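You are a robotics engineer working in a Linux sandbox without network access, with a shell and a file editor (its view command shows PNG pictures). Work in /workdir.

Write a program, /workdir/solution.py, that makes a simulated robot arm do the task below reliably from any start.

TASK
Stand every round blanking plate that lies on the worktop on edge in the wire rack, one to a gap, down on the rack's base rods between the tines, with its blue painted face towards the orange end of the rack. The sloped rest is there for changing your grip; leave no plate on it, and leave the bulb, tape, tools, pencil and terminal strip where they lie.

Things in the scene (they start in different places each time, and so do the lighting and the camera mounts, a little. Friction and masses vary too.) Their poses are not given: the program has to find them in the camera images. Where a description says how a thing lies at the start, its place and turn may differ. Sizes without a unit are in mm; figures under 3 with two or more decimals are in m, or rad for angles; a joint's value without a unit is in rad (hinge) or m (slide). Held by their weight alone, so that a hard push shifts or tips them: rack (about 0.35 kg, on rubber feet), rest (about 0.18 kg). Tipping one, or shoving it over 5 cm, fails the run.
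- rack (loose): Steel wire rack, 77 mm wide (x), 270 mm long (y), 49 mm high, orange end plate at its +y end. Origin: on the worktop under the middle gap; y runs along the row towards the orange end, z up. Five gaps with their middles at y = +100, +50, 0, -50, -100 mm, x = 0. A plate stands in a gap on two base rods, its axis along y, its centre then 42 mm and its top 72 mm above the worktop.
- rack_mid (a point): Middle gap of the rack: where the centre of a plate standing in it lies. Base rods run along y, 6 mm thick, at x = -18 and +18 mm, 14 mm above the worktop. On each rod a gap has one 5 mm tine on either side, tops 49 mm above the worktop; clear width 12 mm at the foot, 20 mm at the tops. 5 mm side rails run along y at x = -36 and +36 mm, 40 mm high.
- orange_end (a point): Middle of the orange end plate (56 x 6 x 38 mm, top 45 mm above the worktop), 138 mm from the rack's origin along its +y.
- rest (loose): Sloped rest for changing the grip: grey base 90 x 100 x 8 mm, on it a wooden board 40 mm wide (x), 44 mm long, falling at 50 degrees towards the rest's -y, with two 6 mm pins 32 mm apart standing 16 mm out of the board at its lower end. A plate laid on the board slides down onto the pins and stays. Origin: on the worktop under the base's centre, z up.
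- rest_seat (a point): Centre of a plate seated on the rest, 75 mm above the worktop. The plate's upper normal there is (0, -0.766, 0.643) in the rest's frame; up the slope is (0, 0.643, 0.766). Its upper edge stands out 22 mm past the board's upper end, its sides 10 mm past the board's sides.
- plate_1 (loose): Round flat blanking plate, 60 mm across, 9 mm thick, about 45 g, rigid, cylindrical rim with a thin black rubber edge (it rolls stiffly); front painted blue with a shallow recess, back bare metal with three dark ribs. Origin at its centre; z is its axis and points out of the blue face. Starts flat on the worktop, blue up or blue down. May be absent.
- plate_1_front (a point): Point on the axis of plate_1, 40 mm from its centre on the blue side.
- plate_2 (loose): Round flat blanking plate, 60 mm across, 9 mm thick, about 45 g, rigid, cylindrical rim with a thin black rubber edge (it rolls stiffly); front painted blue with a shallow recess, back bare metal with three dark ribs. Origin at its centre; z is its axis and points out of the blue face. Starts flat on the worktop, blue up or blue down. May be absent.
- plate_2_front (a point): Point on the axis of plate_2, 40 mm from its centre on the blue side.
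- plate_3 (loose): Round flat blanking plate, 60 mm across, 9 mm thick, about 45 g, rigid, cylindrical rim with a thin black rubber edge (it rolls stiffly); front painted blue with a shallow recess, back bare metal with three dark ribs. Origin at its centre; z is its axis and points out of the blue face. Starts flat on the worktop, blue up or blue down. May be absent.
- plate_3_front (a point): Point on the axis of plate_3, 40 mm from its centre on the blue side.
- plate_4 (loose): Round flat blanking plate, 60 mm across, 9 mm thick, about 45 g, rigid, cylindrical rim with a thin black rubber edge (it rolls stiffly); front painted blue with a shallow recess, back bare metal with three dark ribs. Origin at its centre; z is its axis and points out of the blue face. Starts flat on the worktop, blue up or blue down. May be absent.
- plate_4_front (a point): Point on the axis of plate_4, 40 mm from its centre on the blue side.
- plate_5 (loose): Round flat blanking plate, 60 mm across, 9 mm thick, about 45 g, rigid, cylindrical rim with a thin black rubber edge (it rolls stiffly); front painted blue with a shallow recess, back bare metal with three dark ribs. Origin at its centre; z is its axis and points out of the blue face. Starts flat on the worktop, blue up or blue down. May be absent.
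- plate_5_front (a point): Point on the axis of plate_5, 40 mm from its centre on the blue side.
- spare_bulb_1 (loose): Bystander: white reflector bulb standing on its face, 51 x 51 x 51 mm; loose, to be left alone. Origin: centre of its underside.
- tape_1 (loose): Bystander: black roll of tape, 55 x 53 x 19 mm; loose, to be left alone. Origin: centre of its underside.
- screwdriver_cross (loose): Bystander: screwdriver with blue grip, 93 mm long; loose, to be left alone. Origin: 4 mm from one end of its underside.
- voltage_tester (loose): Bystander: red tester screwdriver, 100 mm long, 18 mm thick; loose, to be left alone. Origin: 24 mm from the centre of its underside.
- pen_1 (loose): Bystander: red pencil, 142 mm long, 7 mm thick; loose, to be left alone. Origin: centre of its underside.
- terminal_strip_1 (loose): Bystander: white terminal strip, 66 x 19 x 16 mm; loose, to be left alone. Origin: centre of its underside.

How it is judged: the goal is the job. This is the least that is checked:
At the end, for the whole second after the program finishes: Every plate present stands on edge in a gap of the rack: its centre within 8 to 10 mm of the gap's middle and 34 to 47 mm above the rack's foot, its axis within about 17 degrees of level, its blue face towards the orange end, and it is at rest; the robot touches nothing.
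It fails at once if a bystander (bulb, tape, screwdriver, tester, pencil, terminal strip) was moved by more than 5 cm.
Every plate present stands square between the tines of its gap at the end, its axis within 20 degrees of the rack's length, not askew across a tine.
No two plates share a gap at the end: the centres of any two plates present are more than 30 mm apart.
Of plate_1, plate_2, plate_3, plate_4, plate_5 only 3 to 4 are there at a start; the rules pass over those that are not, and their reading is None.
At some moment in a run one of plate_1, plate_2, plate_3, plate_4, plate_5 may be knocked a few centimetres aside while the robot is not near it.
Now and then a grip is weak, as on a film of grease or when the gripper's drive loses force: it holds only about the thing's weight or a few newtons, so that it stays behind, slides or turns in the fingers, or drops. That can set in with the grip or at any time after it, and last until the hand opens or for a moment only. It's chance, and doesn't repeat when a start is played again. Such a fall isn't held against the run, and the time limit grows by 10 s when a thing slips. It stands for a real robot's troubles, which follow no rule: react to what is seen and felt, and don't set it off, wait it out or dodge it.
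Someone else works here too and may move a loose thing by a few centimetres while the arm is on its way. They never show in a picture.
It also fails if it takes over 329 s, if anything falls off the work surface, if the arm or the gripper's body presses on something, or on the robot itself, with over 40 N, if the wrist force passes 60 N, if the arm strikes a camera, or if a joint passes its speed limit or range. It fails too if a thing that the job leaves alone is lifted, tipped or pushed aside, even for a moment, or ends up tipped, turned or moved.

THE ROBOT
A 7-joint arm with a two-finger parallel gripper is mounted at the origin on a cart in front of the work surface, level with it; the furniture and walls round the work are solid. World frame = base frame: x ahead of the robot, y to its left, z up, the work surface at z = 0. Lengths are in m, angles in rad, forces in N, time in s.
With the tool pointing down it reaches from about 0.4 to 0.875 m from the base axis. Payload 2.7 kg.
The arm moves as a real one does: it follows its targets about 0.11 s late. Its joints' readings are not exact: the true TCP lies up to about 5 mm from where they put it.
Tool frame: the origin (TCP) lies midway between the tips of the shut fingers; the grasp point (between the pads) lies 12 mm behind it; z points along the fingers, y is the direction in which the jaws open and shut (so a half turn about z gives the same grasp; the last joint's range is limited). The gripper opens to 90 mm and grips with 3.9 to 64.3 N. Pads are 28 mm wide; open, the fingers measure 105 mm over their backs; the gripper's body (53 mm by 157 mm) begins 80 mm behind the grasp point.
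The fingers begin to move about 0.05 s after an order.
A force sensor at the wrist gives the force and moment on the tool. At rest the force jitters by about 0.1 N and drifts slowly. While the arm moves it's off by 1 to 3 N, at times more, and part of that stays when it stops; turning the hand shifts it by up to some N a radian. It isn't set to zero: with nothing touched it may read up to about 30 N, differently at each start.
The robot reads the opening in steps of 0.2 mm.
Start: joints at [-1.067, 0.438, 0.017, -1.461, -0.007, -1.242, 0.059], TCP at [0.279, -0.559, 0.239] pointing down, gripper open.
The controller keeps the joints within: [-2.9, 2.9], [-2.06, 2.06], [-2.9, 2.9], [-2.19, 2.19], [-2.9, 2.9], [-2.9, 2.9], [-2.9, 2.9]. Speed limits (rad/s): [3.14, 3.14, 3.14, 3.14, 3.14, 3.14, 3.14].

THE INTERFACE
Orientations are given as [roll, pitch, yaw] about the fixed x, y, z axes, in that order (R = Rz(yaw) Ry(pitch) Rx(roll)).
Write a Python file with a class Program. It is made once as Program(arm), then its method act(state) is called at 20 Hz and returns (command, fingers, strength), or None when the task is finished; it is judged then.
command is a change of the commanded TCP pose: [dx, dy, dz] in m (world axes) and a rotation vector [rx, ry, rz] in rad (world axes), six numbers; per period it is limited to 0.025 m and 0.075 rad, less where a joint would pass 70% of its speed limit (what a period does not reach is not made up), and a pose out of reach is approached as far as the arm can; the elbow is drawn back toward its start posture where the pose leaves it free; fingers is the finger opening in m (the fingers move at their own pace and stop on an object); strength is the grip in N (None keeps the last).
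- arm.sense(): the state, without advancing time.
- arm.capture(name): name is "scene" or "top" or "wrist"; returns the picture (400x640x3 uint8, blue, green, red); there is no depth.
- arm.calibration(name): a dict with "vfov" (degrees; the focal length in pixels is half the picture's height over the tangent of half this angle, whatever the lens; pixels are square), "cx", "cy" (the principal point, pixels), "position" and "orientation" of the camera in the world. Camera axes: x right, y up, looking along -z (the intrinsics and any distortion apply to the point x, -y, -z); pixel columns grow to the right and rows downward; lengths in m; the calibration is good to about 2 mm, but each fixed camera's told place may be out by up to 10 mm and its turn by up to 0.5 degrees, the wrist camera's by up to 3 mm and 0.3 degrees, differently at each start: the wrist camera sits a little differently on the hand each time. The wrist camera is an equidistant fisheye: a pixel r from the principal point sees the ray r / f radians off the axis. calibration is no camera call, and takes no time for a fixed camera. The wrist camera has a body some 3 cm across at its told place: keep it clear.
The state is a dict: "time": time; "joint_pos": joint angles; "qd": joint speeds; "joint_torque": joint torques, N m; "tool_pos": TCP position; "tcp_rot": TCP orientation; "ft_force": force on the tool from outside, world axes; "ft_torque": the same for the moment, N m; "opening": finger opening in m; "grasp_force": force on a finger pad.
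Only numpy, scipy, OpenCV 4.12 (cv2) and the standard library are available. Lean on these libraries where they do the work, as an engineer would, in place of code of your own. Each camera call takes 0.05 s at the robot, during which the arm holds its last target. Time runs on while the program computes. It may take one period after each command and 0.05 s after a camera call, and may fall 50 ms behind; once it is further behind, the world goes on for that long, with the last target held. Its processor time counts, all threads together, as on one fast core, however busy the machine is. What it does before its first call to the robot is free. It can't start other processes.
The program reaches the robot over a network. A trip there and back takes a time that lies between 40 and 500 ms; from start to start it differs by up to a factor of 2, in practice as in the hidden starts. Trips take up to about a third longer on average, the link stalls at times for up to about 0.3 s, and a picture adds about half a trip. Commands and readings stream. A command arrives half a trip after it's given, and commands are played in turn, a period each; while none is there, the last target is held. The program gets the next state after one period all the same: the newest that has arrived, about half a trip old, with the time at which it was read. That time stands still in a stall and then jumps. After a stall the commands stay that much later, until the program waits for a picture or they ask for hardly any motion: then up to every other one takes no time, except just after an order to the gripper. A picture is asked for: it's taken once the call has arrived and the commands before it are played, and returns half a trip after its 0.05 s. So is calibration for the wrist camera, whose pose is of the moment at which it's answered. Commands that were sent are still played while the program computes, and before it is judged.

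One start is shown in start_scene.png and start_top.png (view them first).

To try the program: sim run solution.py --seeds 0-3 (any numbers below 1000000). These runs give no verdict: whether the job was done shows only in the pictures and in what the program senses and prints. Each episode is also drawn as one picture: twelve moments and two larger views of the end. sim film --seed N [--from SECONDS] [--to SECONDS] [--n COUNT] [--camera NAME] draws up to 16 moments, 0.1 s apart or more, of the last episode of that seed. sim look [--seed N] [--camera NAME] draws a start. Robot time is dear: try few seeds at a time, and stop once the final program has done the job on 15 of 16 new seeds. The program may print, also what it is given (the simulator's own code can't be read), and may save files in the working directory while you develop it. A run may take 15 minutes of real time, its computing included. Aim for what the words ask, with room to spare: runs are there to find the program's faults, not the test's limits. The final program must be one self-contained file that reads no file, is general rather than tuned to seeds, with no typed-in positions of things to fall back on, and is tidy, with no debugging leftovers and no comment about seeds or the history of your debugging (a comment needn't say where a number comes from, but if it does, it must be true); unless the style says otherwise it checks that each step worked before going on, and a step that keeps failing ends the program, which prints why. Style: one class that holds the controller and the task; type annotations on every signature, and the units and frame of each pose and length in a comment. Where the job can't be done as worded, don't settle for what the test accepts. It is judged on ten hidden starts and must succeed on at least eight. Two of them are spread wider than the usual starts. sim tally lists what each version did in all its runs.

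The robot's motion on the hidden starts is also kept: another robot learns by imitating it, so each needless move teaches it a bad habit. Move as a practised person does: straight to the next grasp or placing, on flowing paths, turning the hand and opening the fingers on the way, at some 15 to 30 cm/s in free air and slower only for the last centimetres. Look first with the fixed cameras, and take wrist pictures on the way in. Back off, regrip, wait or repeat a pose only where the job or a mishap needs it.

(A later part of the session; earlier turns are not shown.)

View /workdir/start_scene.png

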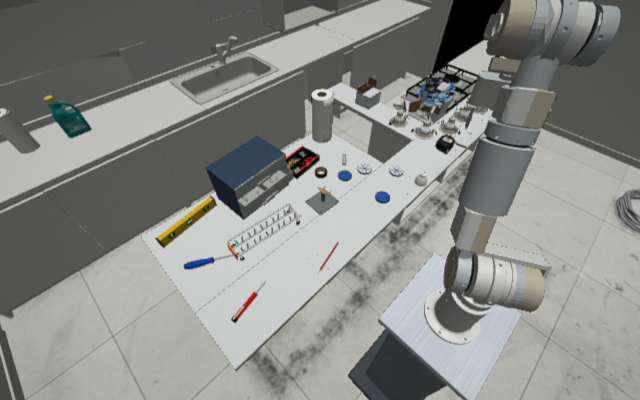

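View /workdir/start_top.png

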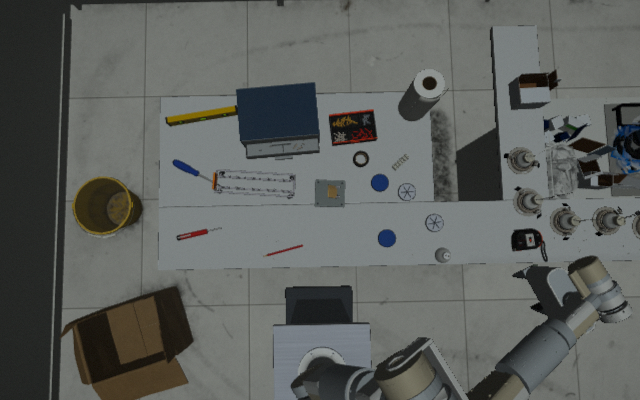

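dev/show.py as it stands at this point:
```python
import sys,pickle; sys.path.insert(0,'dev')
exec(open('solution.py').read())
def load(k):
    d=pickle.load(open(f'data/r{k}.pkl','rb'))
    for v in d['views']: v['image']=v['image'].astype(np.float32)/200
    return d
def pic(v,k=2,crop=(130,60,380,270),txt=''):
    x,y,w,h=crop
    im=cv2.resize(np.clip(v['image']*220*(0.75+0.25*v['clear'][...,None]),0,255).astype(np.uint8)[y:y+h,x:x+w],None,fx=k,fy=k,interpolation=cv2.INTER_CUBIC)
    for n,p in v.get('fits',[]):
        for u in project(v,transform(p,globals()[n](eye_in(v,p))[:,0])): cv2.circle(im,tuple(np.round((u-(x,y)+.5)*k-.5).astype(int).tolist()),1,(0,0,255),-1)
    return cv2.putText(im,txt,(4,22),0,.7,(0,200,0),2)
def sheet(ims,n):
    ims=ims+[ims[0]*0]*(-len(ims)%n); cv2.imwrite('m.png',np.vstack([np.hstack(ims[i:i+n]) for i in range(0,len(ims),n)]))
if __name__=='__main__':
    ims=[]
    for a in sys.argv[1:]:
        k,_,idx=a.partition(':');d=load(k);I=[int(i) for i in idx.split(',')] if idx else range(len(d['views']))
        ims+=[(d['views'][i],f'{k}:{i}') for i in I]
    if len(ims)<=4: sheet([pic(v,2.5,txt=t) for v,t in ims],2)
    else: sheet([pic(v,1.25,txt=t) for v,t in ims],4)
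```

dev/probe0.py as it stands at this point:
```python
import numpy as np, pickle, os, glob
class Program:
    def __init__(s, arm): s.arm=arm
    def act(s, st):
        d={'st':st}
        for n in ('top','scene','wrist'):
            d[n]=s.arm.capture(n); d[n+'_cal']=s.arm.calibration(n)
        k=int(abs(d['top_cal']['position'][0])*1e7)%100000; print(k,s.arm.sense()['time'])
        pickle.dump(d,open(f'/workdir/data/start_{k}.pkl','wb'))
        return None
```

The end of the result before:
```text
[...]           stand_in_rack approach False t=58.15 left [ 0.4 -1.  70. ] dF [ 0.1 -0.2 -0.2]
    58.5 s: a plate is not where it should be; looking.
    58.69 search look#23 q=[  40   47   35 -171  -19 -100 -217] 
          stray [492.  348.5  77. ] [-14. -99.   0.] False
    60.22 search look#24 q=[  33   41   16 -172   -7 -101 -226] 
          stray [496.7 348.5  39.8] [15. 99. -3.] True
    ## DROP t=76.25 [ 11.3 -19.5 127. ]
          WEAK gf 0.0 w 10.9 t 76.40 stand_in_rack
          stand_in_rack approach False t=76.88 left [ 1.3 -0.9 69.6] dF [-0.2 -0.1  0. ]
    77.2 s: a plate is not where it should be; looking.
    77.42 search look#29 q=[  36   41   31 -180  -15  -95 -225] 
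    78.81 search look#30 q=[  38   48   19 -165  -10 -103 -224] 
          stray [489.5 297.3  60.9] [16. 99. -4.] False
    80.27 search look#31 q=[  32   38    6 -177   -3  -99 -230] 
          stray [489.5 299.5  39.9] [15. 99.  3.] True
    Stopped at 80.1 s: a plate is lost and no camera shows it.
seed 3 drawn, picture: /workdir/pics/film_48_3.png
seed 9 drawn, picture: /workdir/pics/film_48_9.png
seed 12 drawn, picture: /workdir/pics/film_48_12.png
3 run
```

```bash
cd /workdir; python3 - <<'E'
import sys; sys.path.insert(0,'dev')
from show import *
sheet([pic(load(k)['views'][i],1.25,(70,0,500,330),f'{k}:{i}') for k,i in((3,4),(3,5),(3,8),(3,17),(3,18),(3,27),(3,28),(3,41),(3,43),(9,4),(9,6),(9,19),(12,5),(12,6),(12,9),(12,11),(12,12),(12,31))],3)
E
```

View /workdir/m.png

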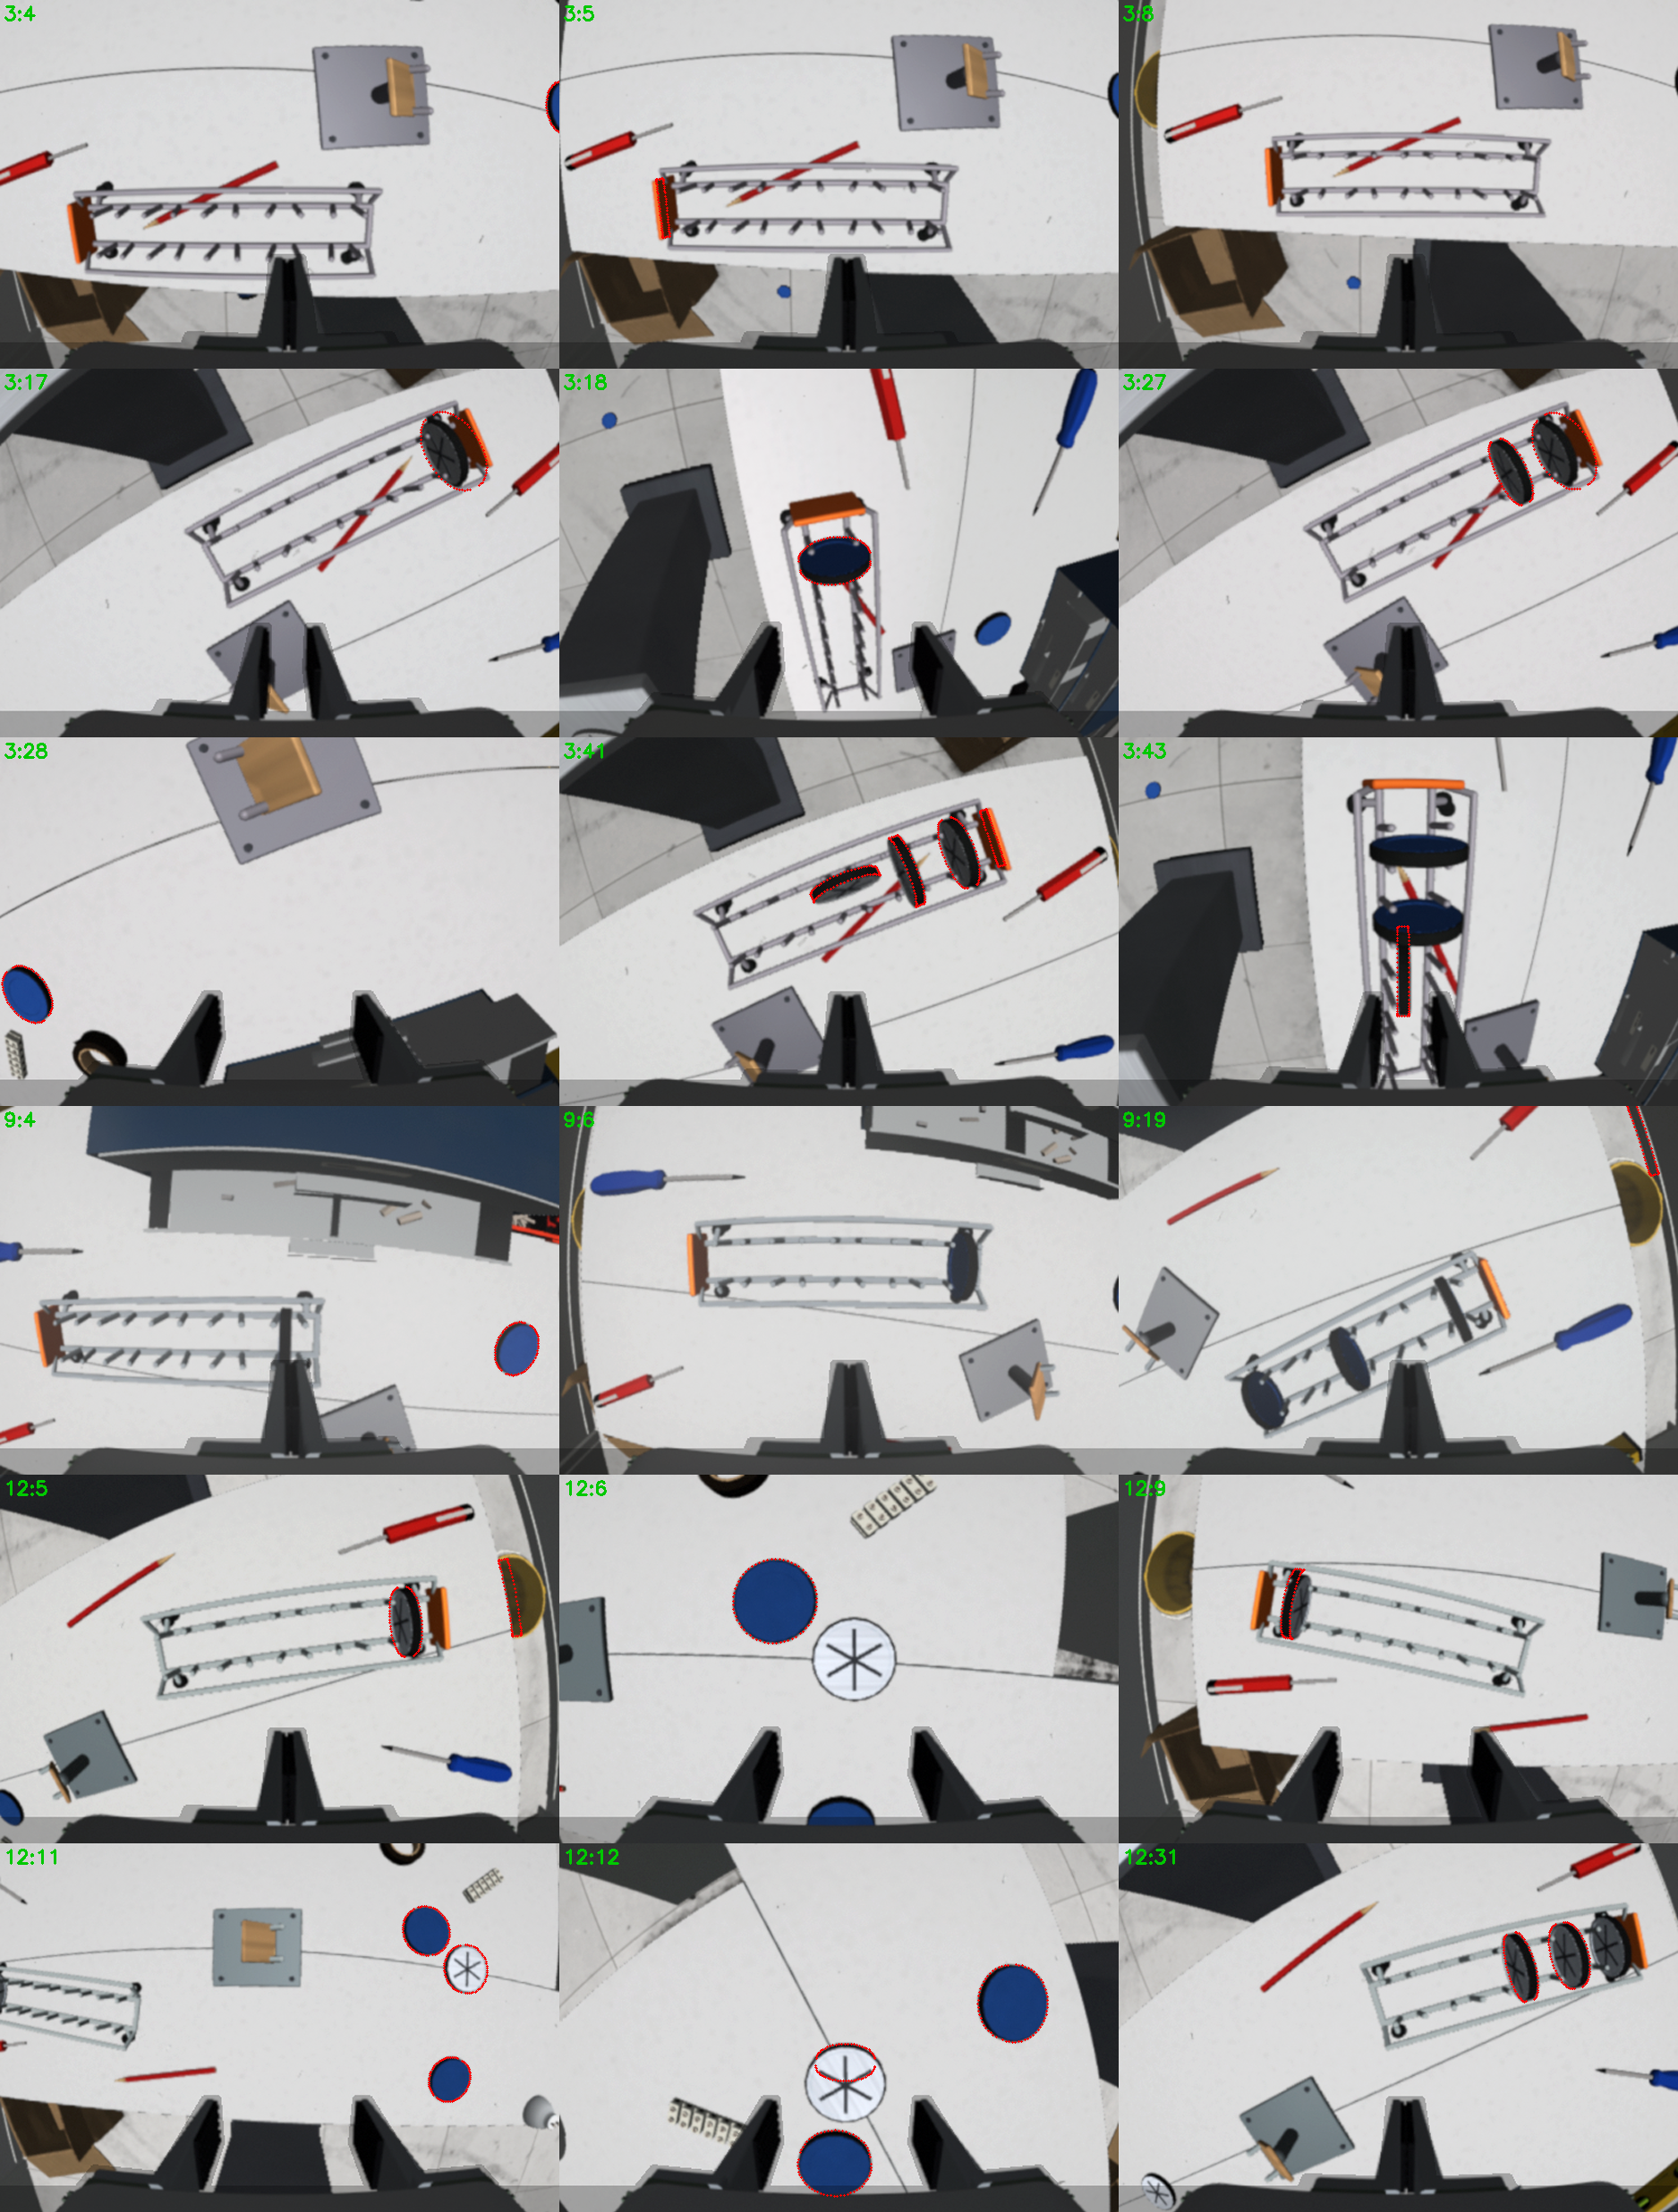

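```bash
cd /workdir; python3 - <<'E'
import sys; sys.path.insert(0,'dev')
from show import *
np.set_printoptions(precision=2,suppress=True,linewidth=220)
V=load(12)['views']
for i in (6,11,12):
    v=V[i]
    for g in lying_plates(v,v['pose'][:2,3],(.3,.3)):
        p,f=fit_outline(v,plate_outline,g,(.005,.005,.005,0,0,0));print(i,g[2,2],p[:3,3]*1e3,f)
        if g[2,2]<0: print(edge_strength(v,plate_outline,p,1.5)[-1].max(1)[::2])
for k in (0,1,2,3,4,6,8,9,11,12,17,25,31):
    V=load(k)['views'];print(k,[np.percentile(V[i]['image'].max(2),[.3,1.5]) for i in (0,1,2,3)])
o=[]
for k in range(32):
    d=pickle.load(open(f'data/start_{k}.pkl','rb'));o.append([np.percentile(make_view(d[n],d[n+'_cal'],np.eye(4),0)['image'].max(2),.3) for n in('wrist','top')])
print(np.array(o).T)
sheet([pic(load(9)['views'][i],3,(200,100,250,230)) for i in (1,2,3)]+[pic(load(12)['views'][6],6,(265,110,125,115))],2)
E
```

View /workdir/m.png

```text
6 1.0 [ 587.55 -166.15    3.01] 1.0
6 -1.0 [ 727.71 -192.22    4.5 ] 0.0
[]
6 -1.0 [ 730.21 -139.72    4.5 ] 0.0
[]
6 -1.0 [ 742.71 -282.22    4.5 ] 0.0
[]
6 -1.0 [ 755.21 -324.72    4.5 ] 0.0
[]
6 -1.0 [757.71 -97.22   4.5 ] 0.0
[]
6 -1.0 [757.71  -2.22   4.5 ] 0.0
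[]
6 -1.0 [ 762.71 -344.72    4.5 ] 0.0
[]
6 -1.0 [ 762.71 -339.72    4.5 ] 0.0
[]
6 -1.0 [ 765.21 -349.72    4.5 ] 0.0
[]
6 -1.0 [ 765.21 -339.72    4.5 ] 0.0
[]
6 -1.0 [ 765.21 -337.22    4.5 ] 0.0
[]
6 -1.0 [ 785.21 -379.72    4.5 ] 0.0
[]
6 -1.0 [ 785.21 -374.72    4.5 ] 0.0
[]
6 -1.0 [ 785.21 -357.22    4.5 ] 0.0
[]
6 -1.0 [ 795.21 -357.22    4.5 ] 0.0
[]
6 -1.0 [ 795.21 -352.22    4.5 ] 0.0
[]
6 -1.0 [ 795.21 -349.72    4.5 ] 0.0
[]
6 -1.0 [ 795.21 -347.22    4.5 ] 0.0
[]
6 -1.0 [ 795.21 -344.72    4.5 ] 0.0
[]
6 -1.0 [ 795.21 -339.72    4.5 ] 0.0
[]
6 -1.0 [795.21 -69.72   4.5 ] 0.0
[]
6 -1.0 [795.21 -67.22   4.5 ] 0.0
[]
6 -1.0 [795.21 -64.72   4.5 ] 0.0
[]
6 -1.0 [795.21 -62.22   4.5 ] 0.0
[]
6 -1.0 [795.21 -59.72   4.5 ] 0.0
[]
6 -1.0 [795.21 -57.22   4.5 ] 0.0
[]
6 -1.0 [795.21 -54.72   4.5 ] 0.0
[]
6 -1.0 [795.21 -52.22   4.5 ] 0.0
[]
6 -1.0 [795.21 -29.72   4.5 ] 0.0
[]
6 -1.0 [795.21 -27.22   4.5 ] 0.0
[]
6 -1.0 [795.21 -24.72   4.5 ] 0.0
[]
6 -1.0 [795.21 -22.22   4.5 ] 0.0
[]
6 -1.0 [805.21 -97.22   4.5 ] 0.0
[]
6 -1.0 [805.21 -94.72   4.5 ] 0.0
[]
6 -1.0 [805.21 -92.22   4.5 ] 0.0
[]
11 1.0 [ 405.22 -225.17    1.37] 1.0
11 1.0 [ 589.28 -167.57    2.7 ] 1.0
11 -1.0 [ 549.86 -224.39    7.09] 1.0
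[0.14 0.12 0.13 0.11 0.1  0.08 0.13 0.07 0.12 0.08 0.08 0.12 0.13 0.11 0.12 0.14 0.27 0.25 0.33 0.35 0.32 0.35 0.4  0.34 0.32 0.4  0.32 0.34 0.33 0.26 0.29 0.23]
11 -1.0 [729.17 -37.22   4.5 ] 0.0
[]
11 -1.0 [739.17  27.78   4.5 ] 0.0
[]
11 -1.0 [ 741.67 -102.22    4.5 ] 0.0
[]
11 -1.0 [744.17 235.28   4.5 ] 0.0
[]
12 1.0 [ 403.96 -223.38    3.24] 1.0
12 1.0 [ 587.51 -166.24    3.62] 1.0
12 -1.0 [ 262.32 -371.21    4.5 ] 0.0
[]
12 -1.0 [ 334.82 -388.71    4.5 ] 0.0
[]
12 -1.0 [ 372.32 -401.21    4.5 ] 0.0
[]
12 -1.0 [ 404.82 -413.71    4.5 ] 0.0
[]
12 -1.0 [ 467.32 -446.21    4.5 ] 0.0
[]
12 -1.0 [ 502.32 -468.71    4.5 ] 0.0
[]
12 -1.0 [ 559.82 -513.71    4.5 ] 0.0
[]
12 -1.0 [ 612.32 -561.21    4.5 ] 0.0
[]
0 [array([0.01, 0.02]), array([0.03, 0.2 ]), array([0., 0.]), array([0.05, 0.17])]
1 [array([0.05, 0.19]), array([0.09, 0.24]), array([0.04, 0.08]), array([0.02, 0.17])]
2 [array([0.02, 0.12]), array([0.01, 0.03]), array([0.03, 0.09]), array([0.04, 0.14])]
3 [array([0.01, 0.02]), array([0.03, 0.14]), array([0., 0.]), array([0.05, 0.16])]
4 [array([0.05, 0.18]), array([0.06, 0.17]), array([0.04, 0.17]), array([0.06, 0.17])]
6 [array([0.01, 0.02]), array([0.03, 0.15]), array([0., 0.]), array([0.05, 0.19])]
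8 [array([0.02, 0.12]), array([0.03, 0.14]), array([0., 0.]), array([0.03, 0.12])]
9 [array([0.09, 0.16]), array([0.01, 0.05]), array([0.01, 0.04]), array([0.08, 0.23])]
11 [array([0.01, 0.15]), array([0.03, 0.05]), array([0., 0.]), array([0.04, 0.18])]
12 [array([0.01, 0.04]), array([0.01, 0.03]), array([0., 0.]), array([0.03, 0.16])]
17 [array([0.01, 0.03]), array([0.03, 0.04]), array([0.01, 0.15]), array([0.05, 0.18])]
25 [array([0.01, 0.05]), array([0.04, 0.2 ]), array([0., 0.]), array([0.04, 0.17])]
31 [array([0.02, 0.16]), array([0.02, 0.04]), array([0., 0.]), array([0.05, 0.14])]
[[0.02 0.03 0.02 0.02 0.03 0.02 0.02 0.01 0.02 0.1  0.02 0.02 0.01 0.08 0.03 0.14 0.03 0.02 0.02 0.02 0.06 0.02 0.01 0.03 0.02 0.02 0.02 0.02 0.02 0.02 0.02 0.01]
 [0.07 0.06 0.07 0.06 0.06 0.06 0.15 0.06 0.06 0.07 0.09 0.06 0.06 0.17 0.06 0.17 0.07 0.17 0.07 0.08 0.09 0.09 0.07 0.07 0.08 0.2  0.15 0.06 0.06 0.06 0.08 0.05]]
```

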